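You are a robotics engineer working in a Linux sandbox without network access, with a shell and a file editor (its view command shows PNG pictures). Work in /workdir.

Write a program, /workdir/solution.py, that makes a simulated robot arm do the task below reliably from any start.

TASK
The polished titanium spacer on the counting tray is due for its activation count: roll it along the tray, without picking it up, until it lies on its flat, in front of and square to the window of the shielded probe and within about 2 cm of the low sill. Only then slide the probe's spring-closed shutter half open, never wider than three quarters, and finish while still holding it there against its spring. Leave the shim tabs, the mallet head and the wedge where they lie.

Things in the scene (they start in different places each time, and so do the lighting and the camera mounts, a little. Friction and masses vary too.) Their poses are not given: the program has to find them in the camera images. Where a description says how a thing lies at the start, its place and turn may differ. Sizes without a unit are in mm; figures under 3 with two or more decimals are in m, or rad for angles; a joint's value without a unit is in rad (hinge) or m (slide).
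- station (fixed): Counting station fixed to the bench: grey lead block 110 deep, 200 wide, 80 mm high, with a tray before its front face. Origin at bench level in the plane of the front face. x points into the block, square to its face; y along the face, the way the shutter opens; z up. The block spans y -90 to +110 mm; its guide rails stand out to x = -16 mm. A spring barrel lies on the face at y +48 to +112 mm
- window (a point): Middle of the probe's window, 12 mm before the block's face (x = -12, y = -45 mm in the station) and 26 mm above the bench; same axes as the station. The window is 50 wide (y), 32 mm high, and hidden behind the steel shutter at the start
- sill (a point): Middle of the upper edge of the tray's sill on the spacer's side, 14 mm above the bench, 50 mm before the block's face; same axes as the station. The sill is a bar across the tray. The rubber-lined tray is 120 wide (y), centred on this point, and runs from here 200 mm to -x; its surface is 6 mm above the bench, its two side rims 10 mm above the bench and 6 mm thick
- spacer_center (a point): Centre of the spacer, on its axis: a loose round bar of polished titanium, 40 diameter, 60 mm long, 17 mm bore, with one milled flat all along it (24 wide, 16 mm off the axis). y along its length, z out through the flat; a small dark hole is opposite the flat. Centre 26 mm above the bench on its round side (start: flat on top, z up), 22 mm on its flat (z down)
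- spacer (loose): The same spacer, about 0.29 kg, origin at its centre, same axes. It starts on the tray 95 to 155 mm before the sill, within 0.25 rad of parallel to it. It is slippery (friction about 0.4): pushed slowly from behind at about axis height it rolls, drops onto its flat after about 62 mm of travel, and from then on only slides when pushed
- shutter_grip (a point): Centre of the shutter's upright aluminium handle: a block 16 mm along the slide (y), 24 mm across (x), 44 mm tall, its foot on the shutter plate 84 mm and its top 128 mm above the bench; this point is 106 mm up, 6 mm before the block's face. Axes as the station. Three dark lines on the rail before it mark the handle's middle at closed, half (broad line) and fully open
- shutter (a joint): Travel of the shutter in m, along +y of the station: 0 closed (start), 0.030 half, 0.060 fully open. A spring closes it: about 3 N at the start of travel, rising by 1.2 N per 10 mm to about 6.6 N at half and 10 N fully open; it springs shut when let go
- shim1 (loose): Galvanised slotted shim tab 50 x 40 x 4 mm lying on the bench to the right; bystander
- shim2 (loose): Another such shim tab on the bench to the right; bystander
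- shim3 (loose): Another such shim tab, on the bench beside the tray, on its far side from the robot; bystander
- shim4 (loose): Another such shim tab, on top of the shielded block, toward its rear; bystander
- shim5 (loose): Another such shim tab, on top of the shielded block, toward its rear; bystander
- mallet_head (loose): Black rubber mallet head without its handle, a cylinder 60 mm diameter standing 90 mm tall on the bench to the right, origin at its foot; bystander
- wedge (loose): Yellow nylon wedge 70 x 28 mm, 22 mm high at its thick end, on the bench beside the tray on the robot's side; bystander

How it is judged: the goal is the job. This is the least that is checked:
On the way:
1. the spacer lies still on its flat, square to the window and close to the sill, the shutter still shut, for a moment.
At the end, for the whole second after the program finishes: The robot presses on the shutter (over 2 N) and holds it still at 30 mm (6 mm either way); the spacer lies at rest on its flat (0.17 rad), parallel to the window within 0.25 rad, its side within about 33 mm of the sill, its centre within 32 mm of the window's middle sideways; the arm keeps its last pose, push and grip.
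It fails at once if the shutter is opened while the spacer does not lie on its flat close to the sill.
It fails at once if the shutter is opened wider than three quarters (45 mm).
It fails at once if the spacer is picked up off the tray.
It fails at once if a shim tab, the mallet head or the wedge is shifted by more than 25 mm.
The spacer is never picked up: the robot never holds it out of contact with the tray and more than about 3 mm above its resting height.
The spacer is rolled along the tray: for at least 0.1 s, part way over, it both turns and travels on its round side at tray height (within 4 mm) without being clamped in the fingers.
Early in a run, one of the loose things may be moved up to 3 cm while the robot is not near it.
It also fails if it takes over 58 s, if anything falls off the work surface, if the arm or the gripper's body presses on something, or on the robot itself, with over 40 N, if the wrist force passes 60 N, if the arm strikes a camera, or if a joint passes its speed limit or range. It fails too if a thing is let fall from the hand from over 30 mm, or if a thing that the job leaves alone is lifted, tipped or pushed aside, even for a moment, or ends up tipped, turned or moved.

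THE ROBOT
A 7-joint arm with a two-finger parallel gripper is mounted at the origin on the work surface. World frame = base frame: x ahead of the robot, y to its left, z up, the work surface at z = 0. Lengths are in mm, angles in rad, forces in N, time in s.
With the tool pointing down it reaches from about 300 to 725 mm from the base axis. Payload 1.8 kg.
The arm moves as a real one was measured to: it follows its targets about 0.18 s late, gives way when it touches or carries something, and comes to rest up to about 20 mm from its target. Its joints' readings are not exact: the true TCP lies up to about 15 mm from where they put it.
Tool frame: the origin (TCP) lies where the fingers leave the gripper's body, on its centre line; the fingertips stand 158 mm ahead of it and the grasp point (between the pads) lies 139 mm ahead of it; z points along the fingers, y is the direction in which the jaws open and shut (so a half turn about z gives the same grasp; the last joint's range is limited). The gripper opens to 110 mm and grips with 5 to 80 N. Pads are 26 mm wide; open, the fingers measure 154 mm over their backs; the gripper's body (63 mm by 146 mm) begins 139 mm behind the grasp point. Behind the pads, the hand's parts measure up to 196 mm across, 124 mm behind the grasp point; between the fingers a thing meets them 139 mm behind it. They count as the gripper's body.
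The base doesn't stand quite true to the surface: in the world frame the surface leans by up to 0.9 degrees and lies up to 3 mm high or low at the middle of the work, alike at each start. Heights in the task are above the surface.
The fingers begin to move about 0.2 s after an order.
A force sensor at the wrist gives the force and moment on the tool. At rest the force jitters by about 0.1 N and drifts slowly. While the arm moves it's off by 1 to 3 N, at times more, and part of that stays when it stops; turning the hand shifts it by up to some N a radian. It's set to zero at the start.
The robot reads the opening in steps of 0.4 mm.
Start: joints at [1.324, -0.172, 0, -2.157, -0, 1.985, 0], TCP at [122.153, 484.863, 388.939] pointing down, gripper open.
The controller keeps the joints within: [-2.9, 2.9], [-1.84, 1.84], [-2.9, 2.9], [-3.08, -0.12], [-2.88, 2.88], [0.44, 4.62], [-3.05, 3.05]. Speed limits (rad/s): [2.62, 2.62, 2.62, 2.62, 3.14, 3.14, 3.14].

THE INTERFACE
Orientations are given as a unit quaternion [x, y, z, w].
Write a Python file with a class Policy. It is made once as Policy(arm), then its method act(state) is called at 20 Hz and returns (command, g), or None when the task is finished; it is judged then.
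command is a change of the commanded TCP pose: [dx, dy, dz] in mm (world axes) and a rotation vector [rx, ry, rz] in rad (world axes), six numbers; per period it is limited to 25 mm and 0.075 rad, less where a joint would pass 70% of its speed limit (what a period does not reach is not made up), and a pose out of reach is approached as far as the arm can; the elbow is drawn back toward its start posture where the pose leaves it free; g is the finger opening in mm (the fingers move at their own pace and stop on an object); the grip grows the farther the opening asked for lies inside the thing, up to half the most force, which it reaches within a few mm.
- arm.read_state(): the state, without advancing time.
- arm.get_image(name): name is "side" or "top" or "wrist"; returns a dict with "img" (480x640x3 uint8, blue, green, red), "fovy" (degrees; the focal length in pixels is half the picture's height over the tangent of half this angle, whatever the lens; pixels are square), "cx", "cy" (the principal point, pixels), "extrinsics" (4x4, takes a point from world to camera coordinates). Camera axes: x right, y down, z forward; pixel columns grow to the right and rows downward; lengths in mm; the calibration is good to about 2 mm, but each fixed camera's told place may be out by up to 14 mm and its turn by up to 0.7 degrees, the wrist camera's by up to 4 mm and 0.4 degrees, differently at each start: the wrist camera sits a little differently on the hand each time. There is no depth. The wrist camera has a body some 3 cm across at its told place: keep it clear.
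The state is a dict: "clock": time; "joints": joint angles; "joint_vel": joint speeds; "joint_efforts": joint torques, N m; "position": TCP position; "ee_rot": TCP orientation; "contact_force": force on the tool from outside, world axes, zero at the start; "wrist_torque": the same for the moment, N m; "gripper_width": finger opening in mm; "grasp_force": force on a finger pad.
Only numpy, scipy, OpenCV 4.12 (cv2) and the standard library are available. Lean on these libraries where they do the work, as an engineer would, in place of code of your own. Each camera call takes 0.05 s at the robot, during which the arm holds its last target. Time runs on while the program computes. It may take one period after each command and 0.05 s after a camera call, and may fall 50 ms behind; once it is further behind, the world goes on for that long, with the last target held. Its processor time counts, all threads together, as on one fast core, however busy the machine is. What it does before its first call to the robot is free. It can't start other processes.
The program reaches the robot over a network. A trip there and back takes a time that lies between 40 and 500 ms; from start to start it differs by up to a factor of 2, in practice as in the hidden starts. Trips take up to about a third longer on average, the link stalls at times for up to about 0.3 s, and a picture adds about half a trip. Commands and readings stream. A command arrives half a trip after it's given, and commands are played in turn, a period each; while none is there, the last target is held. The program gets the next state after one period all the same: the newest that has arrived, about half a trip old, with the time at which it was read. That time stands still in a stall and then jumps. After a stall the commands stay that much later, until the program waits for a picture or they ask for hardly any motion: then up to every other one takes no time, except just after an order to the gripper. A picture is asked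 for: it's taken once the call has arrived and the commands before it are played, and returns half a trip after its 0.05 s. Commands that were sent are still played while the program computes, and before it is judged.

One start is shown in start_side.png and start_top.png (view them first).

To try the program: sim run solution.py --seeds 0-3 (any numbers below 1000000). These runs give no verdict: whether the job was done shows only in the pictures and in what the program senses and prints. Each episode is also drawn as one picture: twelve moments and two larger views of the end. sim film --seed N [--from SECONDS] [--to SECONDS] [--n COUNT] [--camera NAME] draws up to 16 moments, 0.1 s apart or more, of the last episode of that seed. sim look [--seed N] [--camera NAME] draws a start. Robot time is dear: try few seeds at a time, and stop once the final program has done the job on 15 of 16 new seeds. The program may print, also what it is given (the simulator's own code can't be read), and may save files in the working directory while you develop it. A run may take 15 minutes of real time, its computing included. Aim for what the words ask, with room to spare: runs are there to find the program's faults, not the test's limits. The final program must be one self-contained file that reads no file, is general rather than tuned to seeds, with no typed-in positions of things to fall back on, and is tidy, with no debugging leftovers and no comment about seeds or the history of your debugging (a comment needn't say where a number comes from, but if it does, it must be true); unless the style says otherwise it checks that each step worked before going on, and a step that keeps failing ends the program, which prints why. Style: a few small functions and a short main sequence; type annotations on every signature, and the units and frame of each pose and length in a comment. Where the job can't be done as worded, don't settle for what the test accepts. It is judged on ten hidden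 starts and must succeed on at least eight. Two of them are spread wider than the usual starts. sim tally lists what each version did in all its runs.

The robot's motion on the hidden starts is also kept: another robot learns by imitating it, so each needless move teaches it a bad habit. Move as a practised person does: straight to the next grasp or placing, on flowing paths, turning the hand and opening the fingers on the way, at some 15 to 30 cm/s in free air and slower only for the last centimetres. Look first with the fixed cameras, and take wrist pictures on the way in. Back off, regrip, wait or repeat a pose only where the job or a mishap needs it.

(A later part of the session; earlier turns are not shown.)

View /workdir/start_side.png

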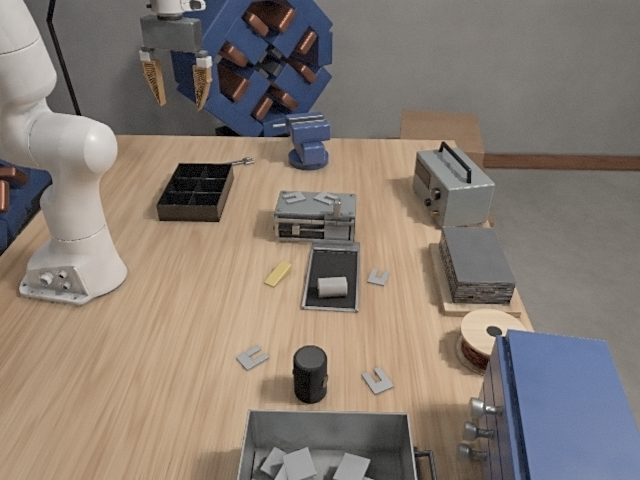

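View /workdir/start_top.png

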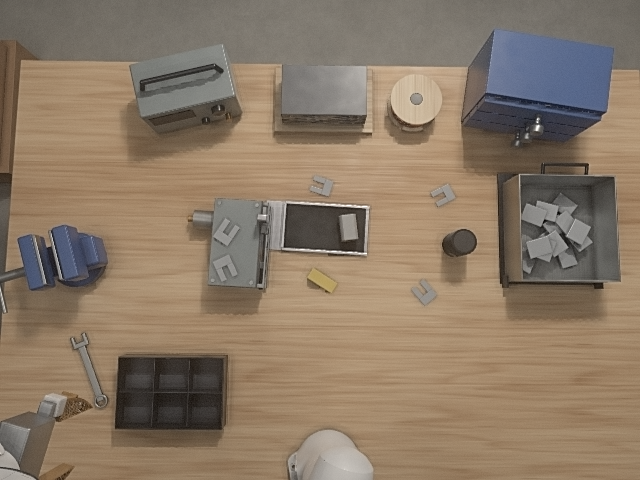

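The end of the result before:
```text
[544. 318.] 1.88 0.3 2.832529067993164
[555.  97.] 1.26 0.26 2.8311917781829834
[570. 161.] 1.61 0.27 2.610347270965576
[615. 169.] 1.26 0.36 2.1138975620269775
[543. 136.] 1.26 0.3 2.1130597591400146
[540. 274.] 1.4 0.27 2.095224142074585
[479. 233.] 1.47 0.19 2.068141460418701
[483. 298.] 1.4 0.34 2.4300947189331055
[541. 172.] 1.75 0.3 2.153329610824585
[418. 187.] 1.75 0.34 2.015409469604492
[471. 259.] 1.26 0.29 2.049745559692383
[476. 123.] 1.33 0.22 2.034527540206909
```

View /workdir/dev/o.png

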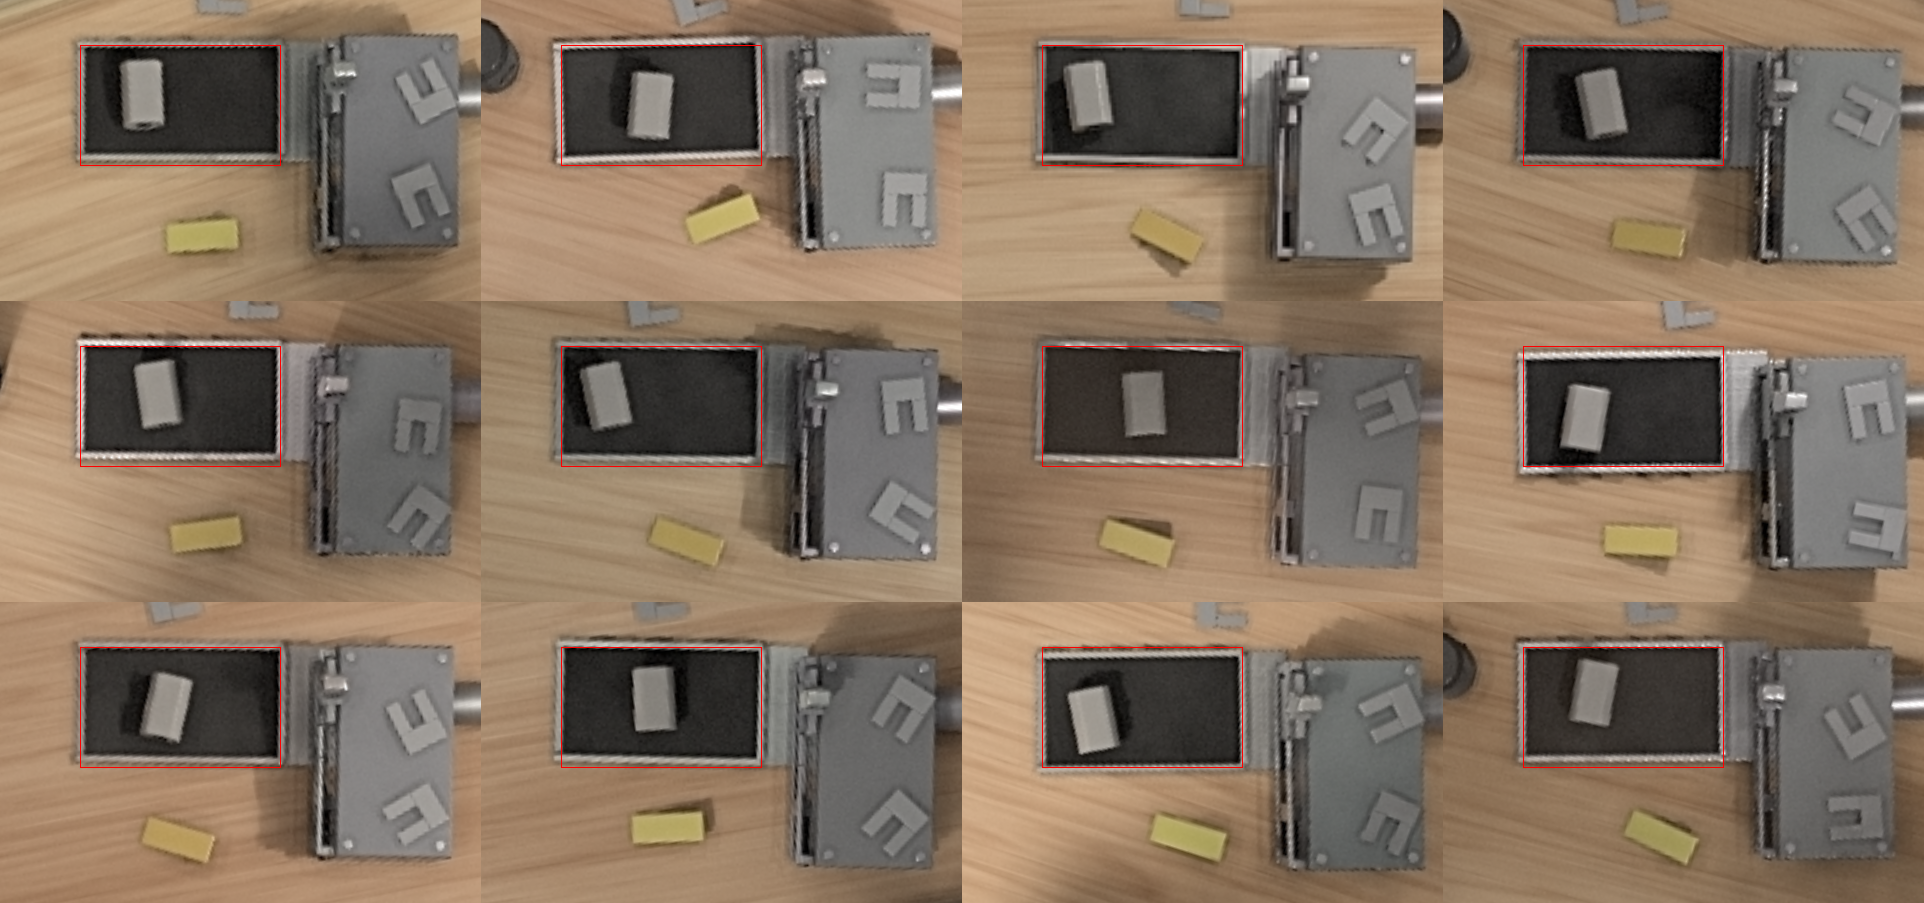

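```bash
cd /workdir; cat > dev/probe.py <<'E'
import pickle,time
E
sed -n '1,/return frame(\[\*c/p' dev/vis0.py >> dev/probe.py; cat >> dev/probe.py <<'E'
class Policy:
    def __init__(s,arm):
        s.arm=arm; s.gen=s.main(); s.log=[]; s.shots=[]
        s.p=np.array([122.153,484.863,388.939]); s.g=110.
    def act(s,st):
        s.st=st
        r=next(s.gen,None)
        s.log.append((st,s.p.copy(),s.R))
        if r is None: pickle.dump((s.log,s.shots,s.S),open(f'/workdir/data/probe_{time.time_ns()}.pkl','wb'))
        return r
    def move(s,tip,g,T):
        R1=Rotation.from_matrix(s.S[:3,:3]@np.diag([1,-1,-1])); p1=(s.S@[*tip,1])[:3]+[0,0,158]
        p0=s.p.copy(); rv=(R1*s.R.inv()).as_rotvec(); n=int(T*20); u0=0
        for i in range(1,n+1):
            t=i/n; u=t*t*(3-2*t); d=(p1-p0)*(u-u0); w=rv*(u-u0); u0=u
            s.p=s.p+d; s.R=Rotation.from_rotvec(w)*s.R
            yield np.r_[d,w],g
        for i in range(20): yield np.zeros(6),g
        s.shots.append((s.arm.get_image('wrist'),s.arm.read_state()))
        print(tip,(s.st['position']-s.p).round(1),(Rotation.from_quat(s.st['ee_rot'])*s.R.inv()).as_rotvec().round(3),s.st['contact_force'].round(1))
    def main(s):
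        s.R=Rotation.from_euler('z',1.324)*Rotation.from_euler('x',np.pi)
        s.S,_=find_station(s.arm.get_image('top'))
        yield from s.move((-200,-45,150),36,3.5)
        yield from s.move((-230,-45,80),36,1)
        yield from s.move((-110,-45,80),36,2.5)
        yield from s.move((-70,-45,105),50,1)
        yield from s.move((-6,-45,150),50,1)
        yield from s.move((-6,-15,150),50,1.5)
E
sim run dev/probe.py --seeds 0-1
```

```text
seed 0: ran (19.45 s, 0.72 s of it while the program computed)
  peaks (forces smoothed over 0.04 s; joint_speed as a share of its limit): {'wrist_N': 0.77, 'joint_speed': 0.21}
  printed:
    (-200, -45, 150) [-3.9  1.2 -7.6] [-0.008  0.015 -0.008] [ 0.2 -0.1 -0.2]
    (-230, -45, 80) [ 0.2  0.7 -6.7] [-0.003  0.025 -0.009] [0.4 0.  0. ]
    (-110, -45, 80) [-5.1 -1.  -5.8] [0.014 0.007 0.012] [ 0.3 -0.   0.2]
    (-70, -45, 105) [-1.5 -0.5 -7.8] [ 0.015 -0.01   0.013] [ 0.3 -0.   0.2]
    (-6, -45, 150) [-2.1  0.  -7.7] [ 0.017 -0.008  0.014] [ 0.2 -0.2  0.3]
    (-6, -15, 150) [ 8.3  1.  -9.6] [0.012 0.009 0.015] [ 0.1 -0.2 -0.1]
seed 1: ran (19.37 s, 0.69 s of it while the program computed)
  peaks (forces smoothed over 0.04 s; joint_speed as a share of its limit): {'wrist_N': 0.77, 'joint_speed': 0.25}
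  printed:
    (-200, -45, 150) [-1.3  1.  -9.1] [ 0.008 -0.007 -0.006] [1.3 1.6 0. ]
    (-230, -45, 80) [-0.3  1.  -7.4] [ 0.001  0.022 -0.007] [ 1.3  1.5 -0. ]
    (-110, -45, 80) [ 5.3  0.4 -9.9] [0.006 0.026 0.013] [ 1.7  1.5 -0.2]
    (-70, -45, 105) [  4.6   1.5 -11.9] [ 0.017 -0.002  0.014] [1.3 1.7 0.2]
    (-6, -45, 150) [  2.1   1.7 -11.3] [0.018 0.001 0.015] [ 1.3  1.7 -0.3]
    (-6, -15, 150) [ 6.1  2.6 -9.3] [0.003 0.021 0.016] [ 1.5  1.9 -0.1]
seed 0 drawn, picture: /workdir/pics/film_14_0.png
seed 1 drawn, picture: /workdir/pics/film_14_1.png
2 run
```

```bash
cd /workdir; cat > dev/v.py <<'E'
import pickle,glob,cv2,numpy as np
from scipy.spatial.transform import Rotation as Ro
np.set_printoptions(precision=1,suppress=True,linewidth=200)
for k,f in enumerate(sorted(glob.glob('data/probe_*'))):
    log,shots,S=pickle.load(open(f,'rb'))
    I=[s[0]['img'] for s in shots]
    cv2.imwrite(f'dev/w{k}.png',np.vstack([np.hstack(I[:3]),np.hstack(I[3:])]))
    if k==0:
      for st,p,R in log[::3]: print(round(st['clock'],2),p,st['position']-p,(Ro.from_quat(st['ee_rot'])*R.inv()).as_rotvec()*1000,st['contact_force'],round(st['gripper_width'],1))
    for c,st in shots:
        T=np.eye(4);T[:3,:3]=Ro.from_quat(st['ee_rot']).as_matrix();T[:3,3]=st['position']
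        M=np.linalg.inv(c['extrinsics']@T); print(M[:3,3],Ro.from_matrix(M[:3,:3]).as_rotvec()*1000)
E
python3 dev/v.py
```

View /workdir/dev/w0.png

View /workdir/dev/w1.png

View /workdir/pics/film_14_0.png

```text
0.0 [122.5 484.7 388.9] [-0.2  0.8 -4.4] [-8.2  2.1 -0.3] [0. 0. 0.] 110.4
0.93 [127.1 481.6 388.2] [-4.8  3.9 -3.7] [-8.3  2.1 -5.3] [-0.1  0.1  0. ] 110.4
1.08 [136.9 475.3 386.7] [-14.4  10.2  -2.2] [ -8.2   2.1 -16.1] [-0.4  0.1  0.1] 101.3
1.23 [151.3 465.9 384.5] [-25.6  18.5  -0.3] [ -8.8   3.2 -33.3] [-0.8  0.7  0.3] 47.2
1.38 [169.9 453.8 381.6] [-34.4  26.5   0.1] [-13.2   6.8 -44.6] [0.1 0.9 0.7] 36.3
1.53 [192.1 439.3 378.2] [-40.1  33.   -0.4] [-20.3  11.9 -54.1] [-0.5  1.2  0.1] 35.9
1.68 [217.5 422.8 374.3] [-44.6  37.4   0.1] [-25.6  14.6 -62.1] [-0.4  0.7 -0.1] 35.9
1.83 [245.5 404.5 370. ] [-48.9  40.6   1.3] [-25.8  15.4 -68.6] [0.1 1.  1.5] 35.9
1.98 [275.7 384.9 365.3] [-52.7  42.7   2.6] [-24.5  15.9 -73.9] [-0.3  0.5  0.4] 35.9
2.13 [307.6 364.1 360.4] [-55.9  44.    3.4] [-22.8  16.6 -78.1] [-1.   2.  -0.3] 35.9
2.28 [340.6 342.6 355.4] [-58.5  44.3   4.2] [-20.1  17.4 -81.2] [1.5 1.2 0.8] 35.9
2.43 [374.2 320.7 350.2] [-61.7  42.7   6.2] [-14.3  18.  -83. ] [-0.  -0.5 -0.2] 35.9
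2.58 [408.1 298.7 345. ] [-64.9  40.4   7.9] [ -6.3  18.1 -83.7] [1.2 1.8 0. ] 35.9
2.73 [441.6 276.9 339.9] [-68.4  37.1   6.2] [ -1.6  17.1 -82.4] [0.4 0.  0.7] 35.9
2.88 [474.3 255.6 334.8] [-69.8  34.2   5.1] [ -4.5  12.6 -78.8] [0.2 1.3 0.1] 35.9
3.03 [505.6 235.2 330. ] [-69.   32.    5.4] [ -9.1   7.8 -74.5] [ 1.4  0.3 -0.3] 35.9
3.18 [535.1 216.  325.5] [-67.3  30.4   5.5] [ -8.6   8.4 -70.9] [ 0.9  0.7 -0.4] 35.9
3.33 [562.3 198.3 321.3] [-64.1  28.5   5.1] [ -7.6   8.8 -67. ] [ 0.3  1.1 -1.1] 35.9
3.48 [586.7 182.4 317.6] [-59.1  26.    4. ] [ -6.3   6.1 -62.5] [ 1.8  1.2 -0.7] 35.9
3.63 [607.8 168.7 314.3] [-52.2  22.1   2.5] [ -6.   -0.1 -57.6] [ 1.7  1.1 -1.4] 35.9
3.78 [625.  157.4 311.7] [-43.8  17.6   0.7] [ -6.8  -8.8 -51.4] [2.1 2.  0.2] 35.9
3.93 [638.  149.  309.7] [-35.   13.1  -1.5] [ -8.6 -14.3 -43.7] [ 0.4  1.4 -1.8] 35.9
4.08 [646.1 143.7 308.4] [-25.8   8.2  -3.6] [-11.4 -13.8 -34.8] [ 1.5  1.5 -0.3] 35.9
4.23 [648.9 141.9 308. ] [-15.4   2.5  -5.6] [-13.7 -13.1 -24.7] [ 1.9  1.1 -0.6] 35.9
4.38 [648.9 141.9 308. ] [-6.7 -1.8 -7.3] [-14.  -12.3 -17.2] [1.5 1.7 0.1] 35.9
4.53 [648.9 141.9 308. ] [-2.8 -2.2 -8.3] [-10.3 -11.3 -15.4] [ 1.7  1.4 -0.2] 35.9
4.68 [648.9 141.9 308. ] [-2.2 -0.5 -8.3] [ -4.4 -10.  -13.2] [ 1.4  1.4 -0.2] 35.9
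4.83 [648.9 141.9 308. ] [-2.   0.9 -8.3] [  1.4  -9.  -11.5] [1.4 1.8 0.2] 35.9
4.98 [648.9 141.9 308. ] [-1.8  1.3 -8.6] [  6.1  -7.8 -10.7] [1.1 1.2 0.1] 35.9
5.13 [648.9 141.9 308. ] [-1.5  1.1 -8.9] [ 7.3 -7.1 -8.4] [1.5 1.6 0.2] 35.9
5.28 [649.  141.7 307.5] [-1.3  1.2 -8.6] [ 7.8 -6.6 -5.5] [1.3 1.6 0. ] 35.9
5.57 [649.9 138.9 300.7] [-1.9  3.8 -2.1] [ 8.5 -6.  -1.6] [1.5 1.7 0.3] 35.9
5.72 [651.5 133.9 288.3] [-3.5  8.5  9.9] [ 8.4 -5.4 -0.4] [1.  1.8 0.1] 35.9
5.87 [653.5 127.6 273. ] [-5.2 12.2 21.7] [ 7.8 -0.  -2.5] [1.3 1.8 0.5] 35.9
6.02 [655.6 121.4 257.7] [-6.4 12.9 26.9] [ 4.5 13.  -9.6] [1.1 2.2 0.2] 35.9
6.17 [657.2 116.3 245.3] [-5.  11.4 24. ] [  2.3  16.6 -16.1] [1.6 1.4 0.1] 35.9
6.32 [658.1 113.6 238.5] [-3.2  7.8 13.7] [  0.9  18.2 -17.9] [ 1.   1.6 -0.9] 35.9
6.47 [658.2 113.4 238. ] [-1.5  2.9  0.7] [ -0.2  20.1 -18.5] [ 1.5  1.2 -1.1] 35.9
6.62 [658.2 113.4 238. ] [-0.6  0.5 -5.9] [ -1.   21.8 -18.7] [ 1.5  1.6 -1. ] 35.9
6.77 [658.2 113.4 238. ] [-0.4  0.7 -6.6] [ -0.5  21.5 -16.4] [ 1.4  1.5 -0.1] 35.9
6.92 [658.2 113.4 238. ] [-0.5  1.4 -6.8] [ -0.   21.3 -13.3] [ 1.3  1.9 -0.3] 35.9
7.07 [658.2 113.4 238. ] [-0.5  1.5 -7. ] [  0.3  21.4 -11.1] [ 1.7  1.6 -0.1] 35.9
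7.22 [658.2 113.4 238. ] [-0.4  1.2 -7.2] [ 0.6 21.6 -9.5] [ 1.5  1.7 -0.1] 35.9
7.37 [658.2 113.4 238. ] [-0.3  1.1 -7.3] [ 0.8 21.7 -8. ] [1.3 1.5 0.1] 35.9
7.64 [657.8 114.5 238. ] [ 0.1 -0.2 -7.6] [ 1.4 21.9 -5.4] [1.3 1.5 0. ] 35.9
7.79 [656.7 117.9 238. ] [ 1.2 -3.4 -7.6] [ 1.5 21.9 -4.5] [1.3 1.3 0.1] 35.9
7.94 [655.  123.1 238. ] [ 2.6 -7.4 -7.7] [ 2.  22.1 -1.3] [1.7 1.1 0.3] 35.9
8.09 [652.8 129.9 238. ] [  4.3 -10.8  -7.8] [ 3.2 22.3  4.9] [ 1.3  1.6 -0. ] 35.9
8.24 [650.2 138.  238. ] [  6.  -13.7  -8. ] [ 5.1 22.8 11.2] [ 1.1  1.9 -0.5] 35.9
8.39 [647.2 147.1 238. ] [  7.7 -16.5  -8.2] [ 6.7 23.2 12.4] [1.3 1.4 0.1] 35.9
8.54 [644.  156.8 238. ] [  9.3 -18.7  -8.3] [ 8.5 23.8 12.1] [ 1.2  1.8 -0.6] 35.9
8.69 [640.7 167.  238. ] [ 10.7 -19.9  -8.5] [ 9.  24.  11.8] [ 1.3  1.3 -0.7] 35.9
8.84 [637.4 177.3 238. ] [ 11.4 -19.8  -9. ] [ 8.7 24.2 11.9] [1.6 0.9 0.2] 35.9
8.99 [634.1 187.3 238. ] [ 11.7 -19.   -9.6] [ 8.3 24.6 12.1] [ 1.4  1.4 -0.4] 35.9
9.14 [631.  196.9 238. ] [ 11.7 -18.  -10. ] [ 7.9 24.9 12.3] [1.3 1.8 0.2] 35.9
9.29 [628.2 205.7 238. ] [ 11.4 -16.6 -10.1] [ 7.6 25.1 12.3] [ 1.7  2.4 -0.2] 35.9
9.44 [625.7 213.3 238. ] [ 10.8 -14.8 -10. ] [ 7.4 25.2 12.3] [1.3 1.7 0.3] 35.9
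9.59 [623.6 219.7 238. ] [  9.9 -12.4  -9.9] [ 7.2 25.3 12.4] [1.3 2.1 0.2] 35.9
9.74 [622.1 224.3 238. ] [ 8.9 -9.5 -9.9] [ 6.9 25.4 12.5] [1.6 1.6 0.2] 35.9
9.89 [621.3 227.  238. ] [ 7.6 -6.  -9.9] [ 6.7 25.5 12.6] [ 1.3  1.6 -0.3] 35.9
10.04 [621.1 227.5 238. ] [ 6.3 -2.3 -9.9] [ 6.6 25.5 12.8] [1.8 1.6 0. ] 35.9
10.19 [621.1 227.5 238. ] [ 5.5  0.  -9.9] [ 6.5 25.6 12.9] [1.7 2.  0.2] 35.9
10.34 [621.1 227.5 238. ] [ 5.3  0.4 -9.9] [ 6.4 25.6 12.9] [ 1.8  1.4 -0.3] 35.9
10.49 [621.1 227.5 238. ] [ 5.3  0.4 -9.9] [ 6.4 25.5 12.9] [ 1.7  1.5 -0.2] 35.9
10.64 [621.1 227.5 238. ] [ 5.3  0.4 -9.9] [ 6.4 25.5 12.9] [ 1.7  1.4 -0.2] 35.9
10.79 [621.1 227.5 238. ] [ 5.3  0.4 -9.9] [ 6.4 25.5 12.9] [ 1.7  1.5 -0.1] 35.9
10.94 [621.1 227.5 238. ] [ 5.3  0.4 -9.9] [ 6.4 25.5 12.9] [ 1.8  1.6 -0.1] 35.9
11.22 [620.7 228.6 238.7] [  5.7  -0.7 -10.6] [ 6.4 25.5 13. ] [ 1.7  1.5 -0.2] 35.9
11.38 [619.2 233.4 241.9] [  7.3  -5.6 -13.8] [ 6.4 25.5 12.9] [ 1.9  1.5 -0.2] 35.9
11.53 [616.7 240.9 246.8] [  9.5 -12.2 -18.1] [ 6.7 24.7 12.1] [ 1.9  0.8 -0.6] 47.6
11.68 [614.  249.4 252.4] [ 10.9 -16.  -21.2] [ 8.  21.4 11.5] [ 1.2  0.7 -0.8] 49.9
11.82 [611.4 257.3 257.6] [ 11.  -15.4 -21.9] [10.3 15.2 11.8] [1.6 1.7 0. ] 49.9
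11.97 [609.5 263.2 261.5] [  9.8 -11.6 -20.3] [13.3  7.9 12.5] [1.7 0.6 0.3] 49.9
12.12 [608.7 265.5 263. ] [  7.8  -5.4 -16.9] [16.1  1.2 13.1] [ 1.8  2.  -0.4] 49.9
12.28 [608.7 265.5 263. ] [  5.5  -0.1 -13.4] [17.4 -1.4 13.6] [ 1.2  2.1 -0.1] 49.9
12.43 [608.7 265.5 263. ] [  4.7   1.5 -12. ] [17.6 -1.9 13.9] [1.2 1.6 0.3] 49.9
12.57 [608.7 265.5 263. ] [  4.6   1.5 -11.9] [17.5 -1.8 13.9] [1.4 1.4 0.2] 49.9
12.72 [608.7 265.5 263. ] [  4.6   1.5 -11.9] [17.4 -1.7 13.9] [1.2 1.7 0.3] 49.9
12.88 [608.7 265.5 263. ] [  4.6   1.5 -11.9] [17.5 -1.7 13.9] [1.3 1.6 0.1] 49.9
13.03 [608.7 265.5 263. ] [  4.6   1.5 -11.9] [17.4 -1.7 13.9] [1.1 1.7 0.2] 49.9
13.18 [608.6 266.  263.3] [  4.8   1.1 -12.3] [17.4 -1.7 13.9] [1.3 1.7 0.2] 49.9
13.45 [606.7 271.9 267.7] [  6.7  -4.8 -16.6] [17.4 -1.7 13.9] [1.3 1.5 0.1] 49.9
13.6 [603.2 282.7 275.7] [  9.9 -15.2 -24.5] [17.2 -1.2 13.6] [ 1.5  1.  -0.3] 49.9
13.75 [598.8 296.  285.5] [ 11.8 -23.9 -31.4] [16.5  0.9 12.4] [ 2.2  0.8 -0.5] 49.9
13.9 [594.5 309.2 295.3] [ 11.9 -25.9 -33.2] [16.4  2.2 12.1] [ 1.8  1.1 -0.4] 49.9
14.05 [591.  320.1 303.3] [ 10.1 -21.7 -30. ] [16.9  2.1 12.9] [1.5 0.9 0.6] 49.9
14.2 [589.1 326.  307.7] [  7.  -13.5 -23.5] [17.5  1.6 13.8] [1.7 1.8 1.1] 49.9
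14.35 [589.  326.4 308. ] [  3.6  -3.5 -15.6] [18.   1.  14.5] [1.1 1.9 0.5] 49.9
14.5 [589.  326.4 308. ] [  2.3   1.4 -11.7] [18.4  0.2 15. ] [ 0.9  2.5 -0.4] 49.9
14.65 [589.  326.4 308. ] [  2.2   1.7 -11.3] [18.3  0.3 15.1] [ 1.2  1.9 -0.2] 49.9
14.8 [589.  326.4 308. ] [  2.1   1.7 -11.3] [18.1  0.6 15.2] [ 1.5  1.6 -0.3] 49.9
14.95 [589.  326.4 308. ] [  2.1   1.7 -11.3] [18.1  0.6 15.2] [ 1.3  1.9 -0.1] 49.9
15.1 [589.  326.4 308. ] [  2.1   1.7 -11.3] [18.1  0.6 15.1] [ 1.4  1.5 -0.1] 49.9
15.25 [589.  326.4 308. ] [  2.1   1.7 -11.3] [18.1  0.6 15.2] [ 1.4  1.7 -0.2] 49.9
15.53 [588.2 326.1 308. ] [  2.9   1.9 -11.3] [18.1  0.6 15.2] [ 1.4  1.7 -0.2] 49.9
15.68 [586.  325.4 308. ] [  5.1   2.6 -11.3] [18.1  0.6 15.1] [ 1.4  1.5 -0.2] 49.9
15.82 [582.8 324.4 308. ] [  8.3   3.7 -11.3] [18.1  0.7 15.1] [ 1.4  1.7 -0.3] 49.9
15.97 [578.9 323.1 308. ] [ 12.2   4.9 -11.3] [18.1  0.6 15.2] [ 1.3  1.6 -0.3] 49.9
16.12 [574.7 321.8 308. ] [ 16.2   6.4 -11.2] [18.   0.7 15.4] [ 1.4  1.4 -0.4] 49.9
16.27 [570.5 320.4 308. ] [ 18.    7.3 -11.2] [16.6  3.  15.8] [ 1.6  2.2 -0.3] 49.9
16.43 [566.6 319.1 308. ] [ 17.6   7.3 -11. ] [14.2  7.  16. ] [1.7 1.4 0. ] 49.9
16.57 [563.4 318.1 308. ] [ 15.9   6.8 -10.5] [11.6 11.  16.1] [ 1.4  2.  -0.3] 49.9
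16.73 [561.2 317.4 308. ] [13.5  5.9 -9.9] [ 9.1 14.7 16.2] [ 1.3  2.  -0.1] 49.9
16.88 [560.4 317.1 308. ] [10.4  4.6 -9.5] [ 7.1 17.9 16.2] [ 1.3  1.9 -0.4] 49.9
17.03 [560.4 317.1 308. ] [ 7.6  3.5 -9.2] [ 5.5 20.3 16.3] [ 1.5  1.5 -0.1] 49.9
17.18 [560.4 317.1 308. ] [ 6.4  3.  -9.1] [ 4.8 21.3 16.4] [ 1.5  2.  -0.1] 49.9
17.32 [560.4 317.1 308. ] [ 6.2  2.7 -9.1] [ 4.3 21.5 16.2] [ 1.4  1.8 -0.3] 49.9
17.48 [560.4 317.1 308. ] [ 6.1  2.6 -9.3] [ 4.  21.6 16.1] [ 1.5  1.9 -0.2] 49.9
17.62 [560.4 317.1 308. ] [ 6.1  2.6 -9.3] [ 3.8 21.5 16.1] [ 1.4  1.9 -0.1] 49.9
17.77 [560.4 317.1 308. ] [ 6.1  2.6 -9.3] [ 3.6 21.4 16.1] [ 1.5  1.9 -0.1] 49.9
17.93 [560.4 317.1 308. ] [ 6.1  2.6 -9.3] [ 3.5 21.4 16.1] [ 1.5  1.9 -0.1] 49.9
[ 66.6 -14.6 -63.6] [-164.3 -163.9 1566. ]
[ 66.6 -14.6 -63.6] [-164.2 -163.9 1565.3]
[ 66.6 -14.6 -63.6] [-164.1 -163.7 1564.5]
[ 66.6 -14.6 -63.6] [-164.1 -163.7 1564.5]
[ 66.6 -14.6 -63.6] [-164.1 -163.7 1564.5]
[ 66.6 -14.6 -63.6] [-164.1 -163.7 1564.5]
[ 66.5 -14.7 -63.6] [-164.6 -164.  1564.6]
[ 66.5 -14.6 -63.6] [-164.8 -164.3 1564.5]
[ 66.5 -14.6 -63.6] [-164.1 -163.7 1564.6]
[ 66.6 -14.6 -63.6] [-164.1 -163.7 1564.5]
[ 66.6 -14.6 -63.6] [-164.1 -163.7 1564.5]
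[ 66.6 -14.6 -63.6] [-164.  -163.7 1564.5]
```

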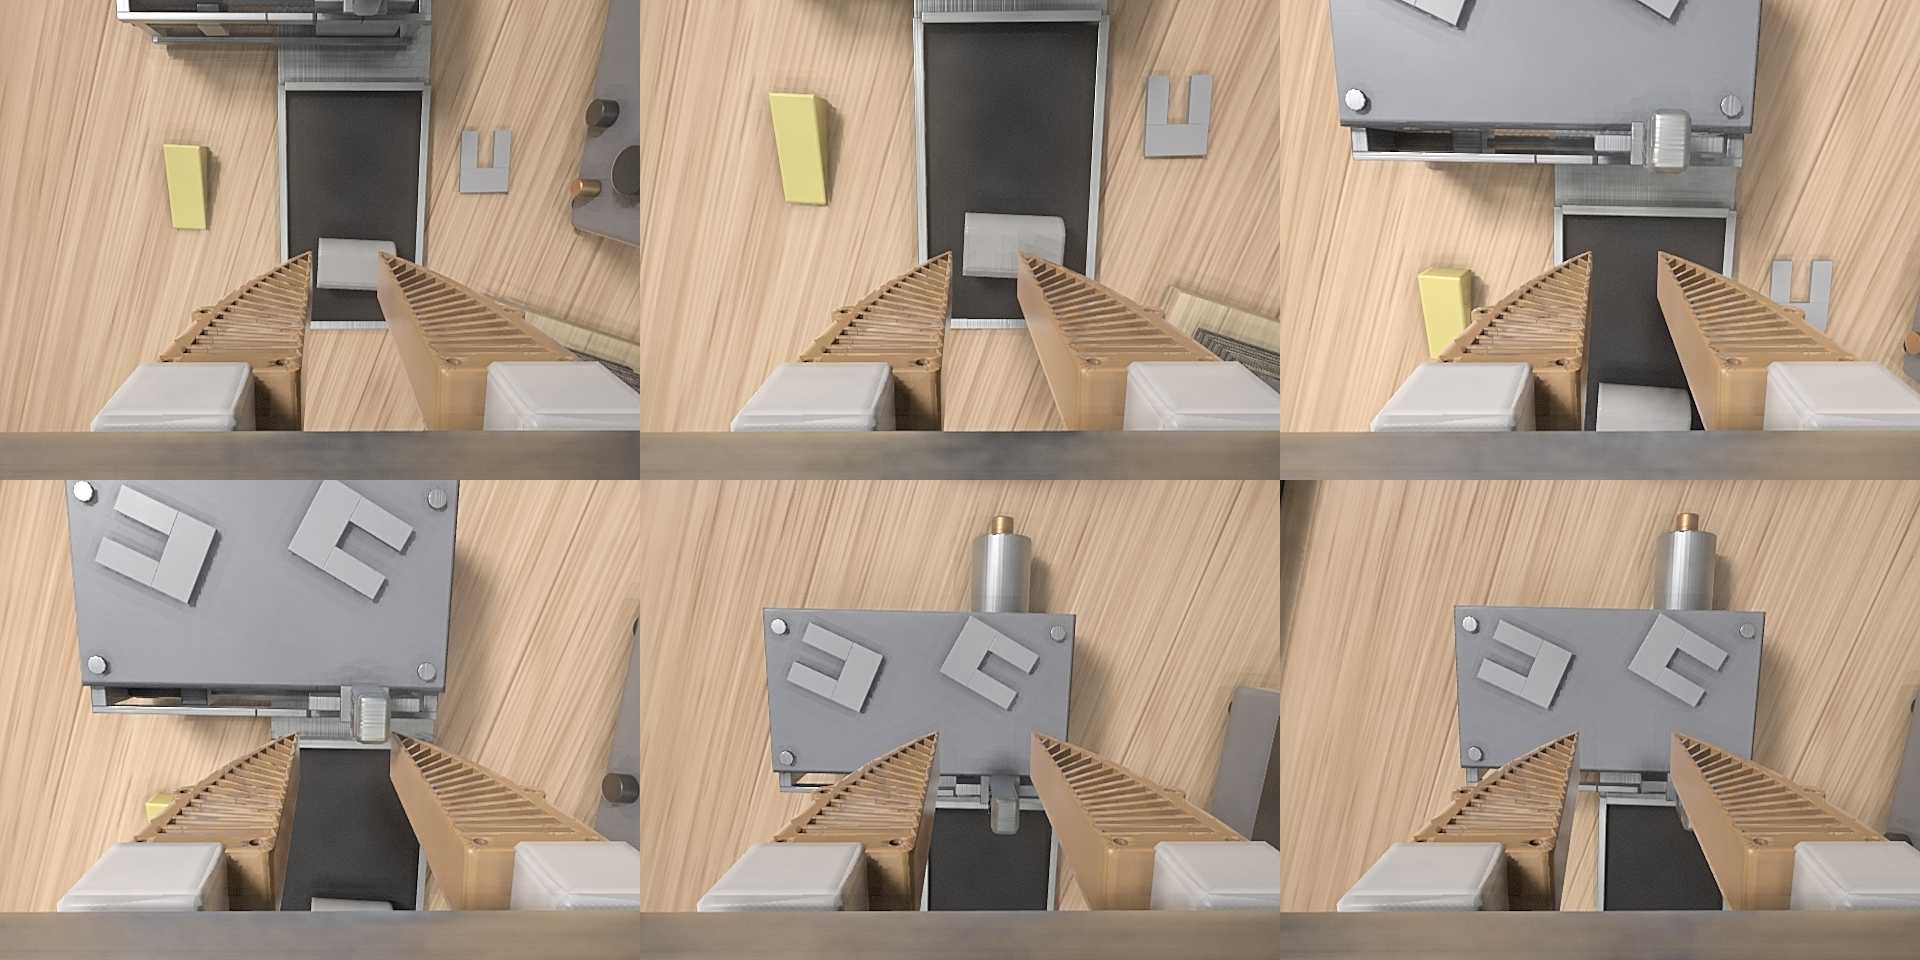

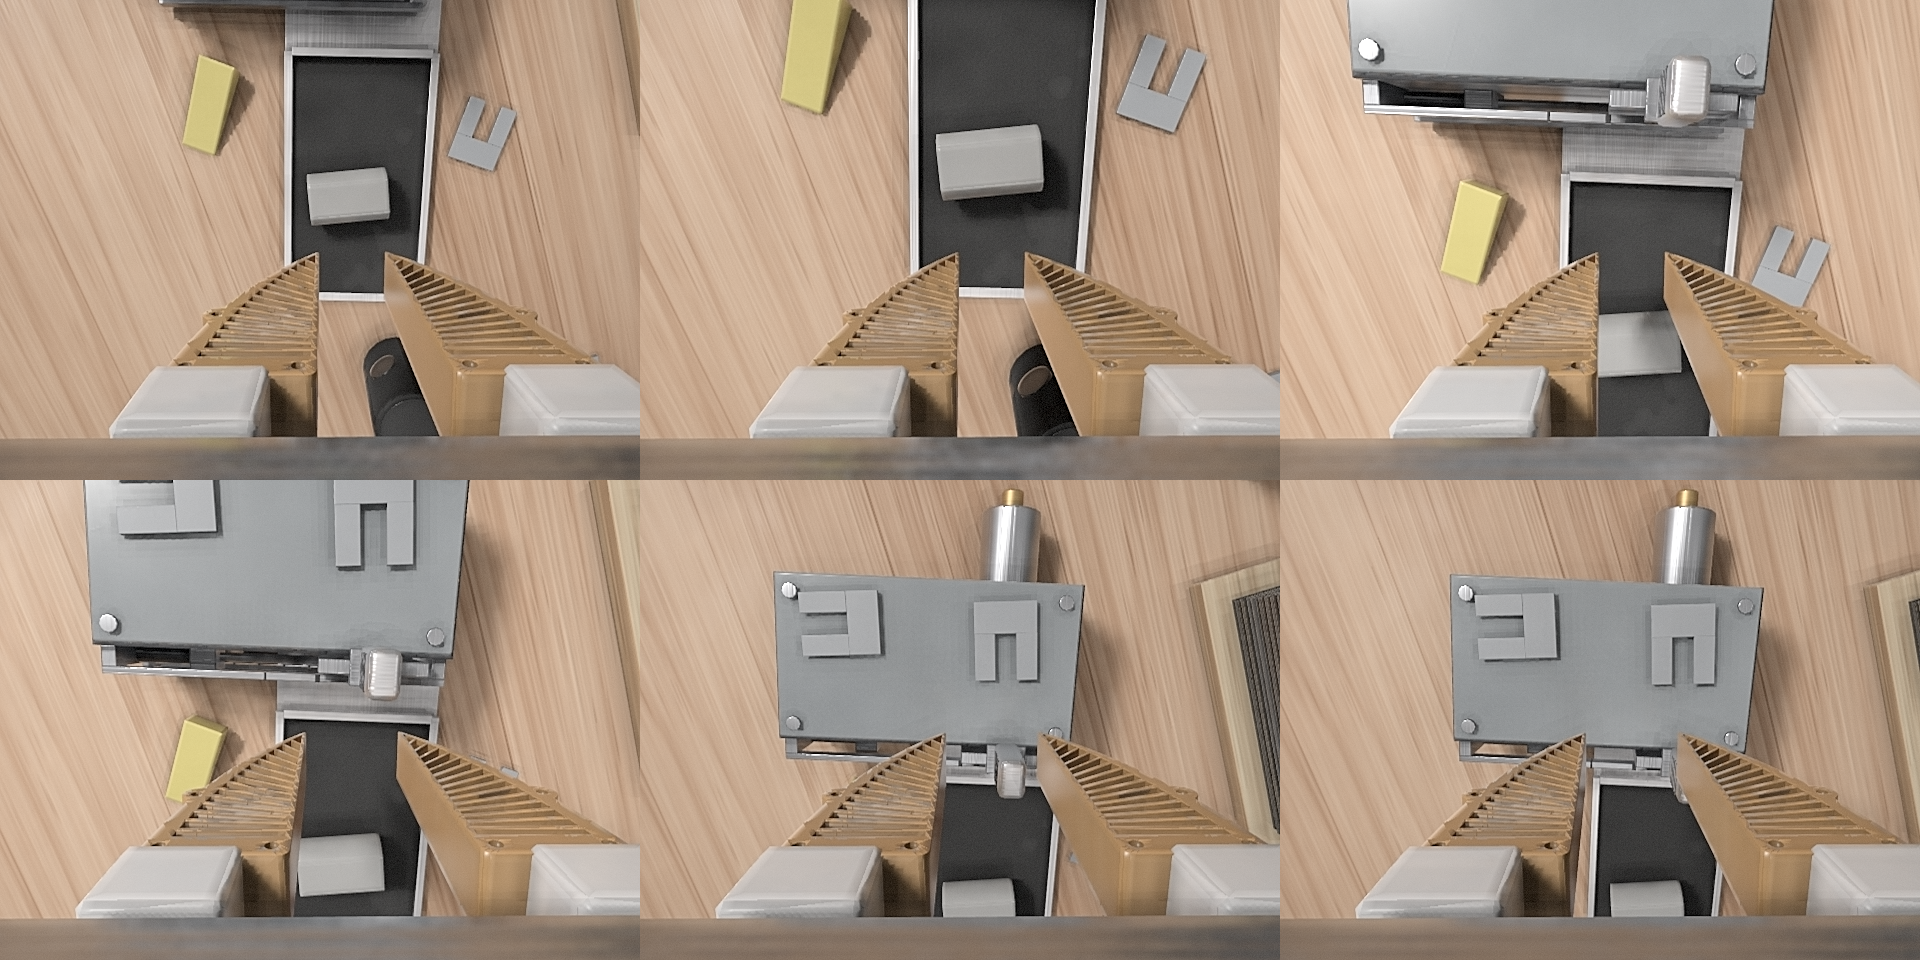

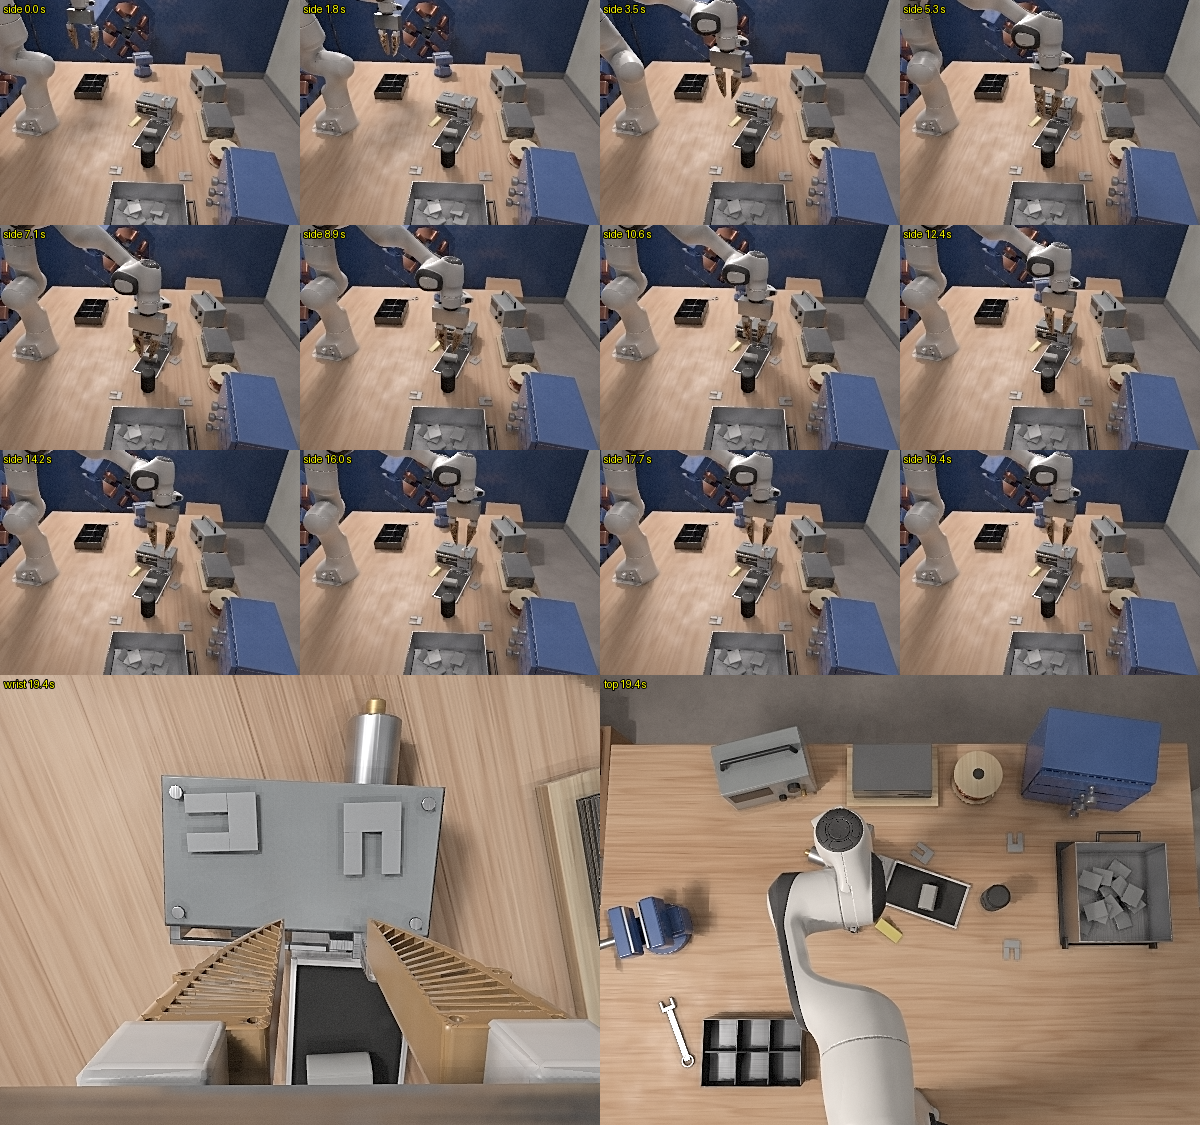

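```bash
cd /workdir; cat > dev/v2.py <<'E'
import pickle,glob,cv2,numpy as np
L=[pickle.load(open(f,'rb'))[1] for f in sorted(glob.glob('data/probe_*'))]
def c(k,i,u,v): return cv2.resize(L[k][i][0]['img'][v:v+80,u:u+200],None,fx=4.5,fy=4.5,interpolation=cv2.INTER_CUBIC)
cv2.imwrite('dev/o.png',np.vstack([np.hstack([c(0,0,255,55),c(1,0,260,20)]),np.hstack([c(0,0,255,260),c(1,0,260,240)]),np.hstack([c(0,2,280,100),c(1,2,280,55)]),np.hstack([c(0,2,270,170),c(1,2,270,140)])]))
I=[cv2.resize(pickle.load(open(f,'rb'))['wrist']['img'][235:305,210:480],None,fx=2.3,fy=2.3,interpolation=cv2.INTER_CUBIC) for f in sorted(glob.glob('data/start_*'))]
cv2.imwrite('dev/o2.png',np.vstack([np.hstack(I[i:i+2]) for i in range(0,12,2)]))
E
python3 dev/v2.py
```

View /workdir/dev/o.png

View /workdir/dev/o2.png

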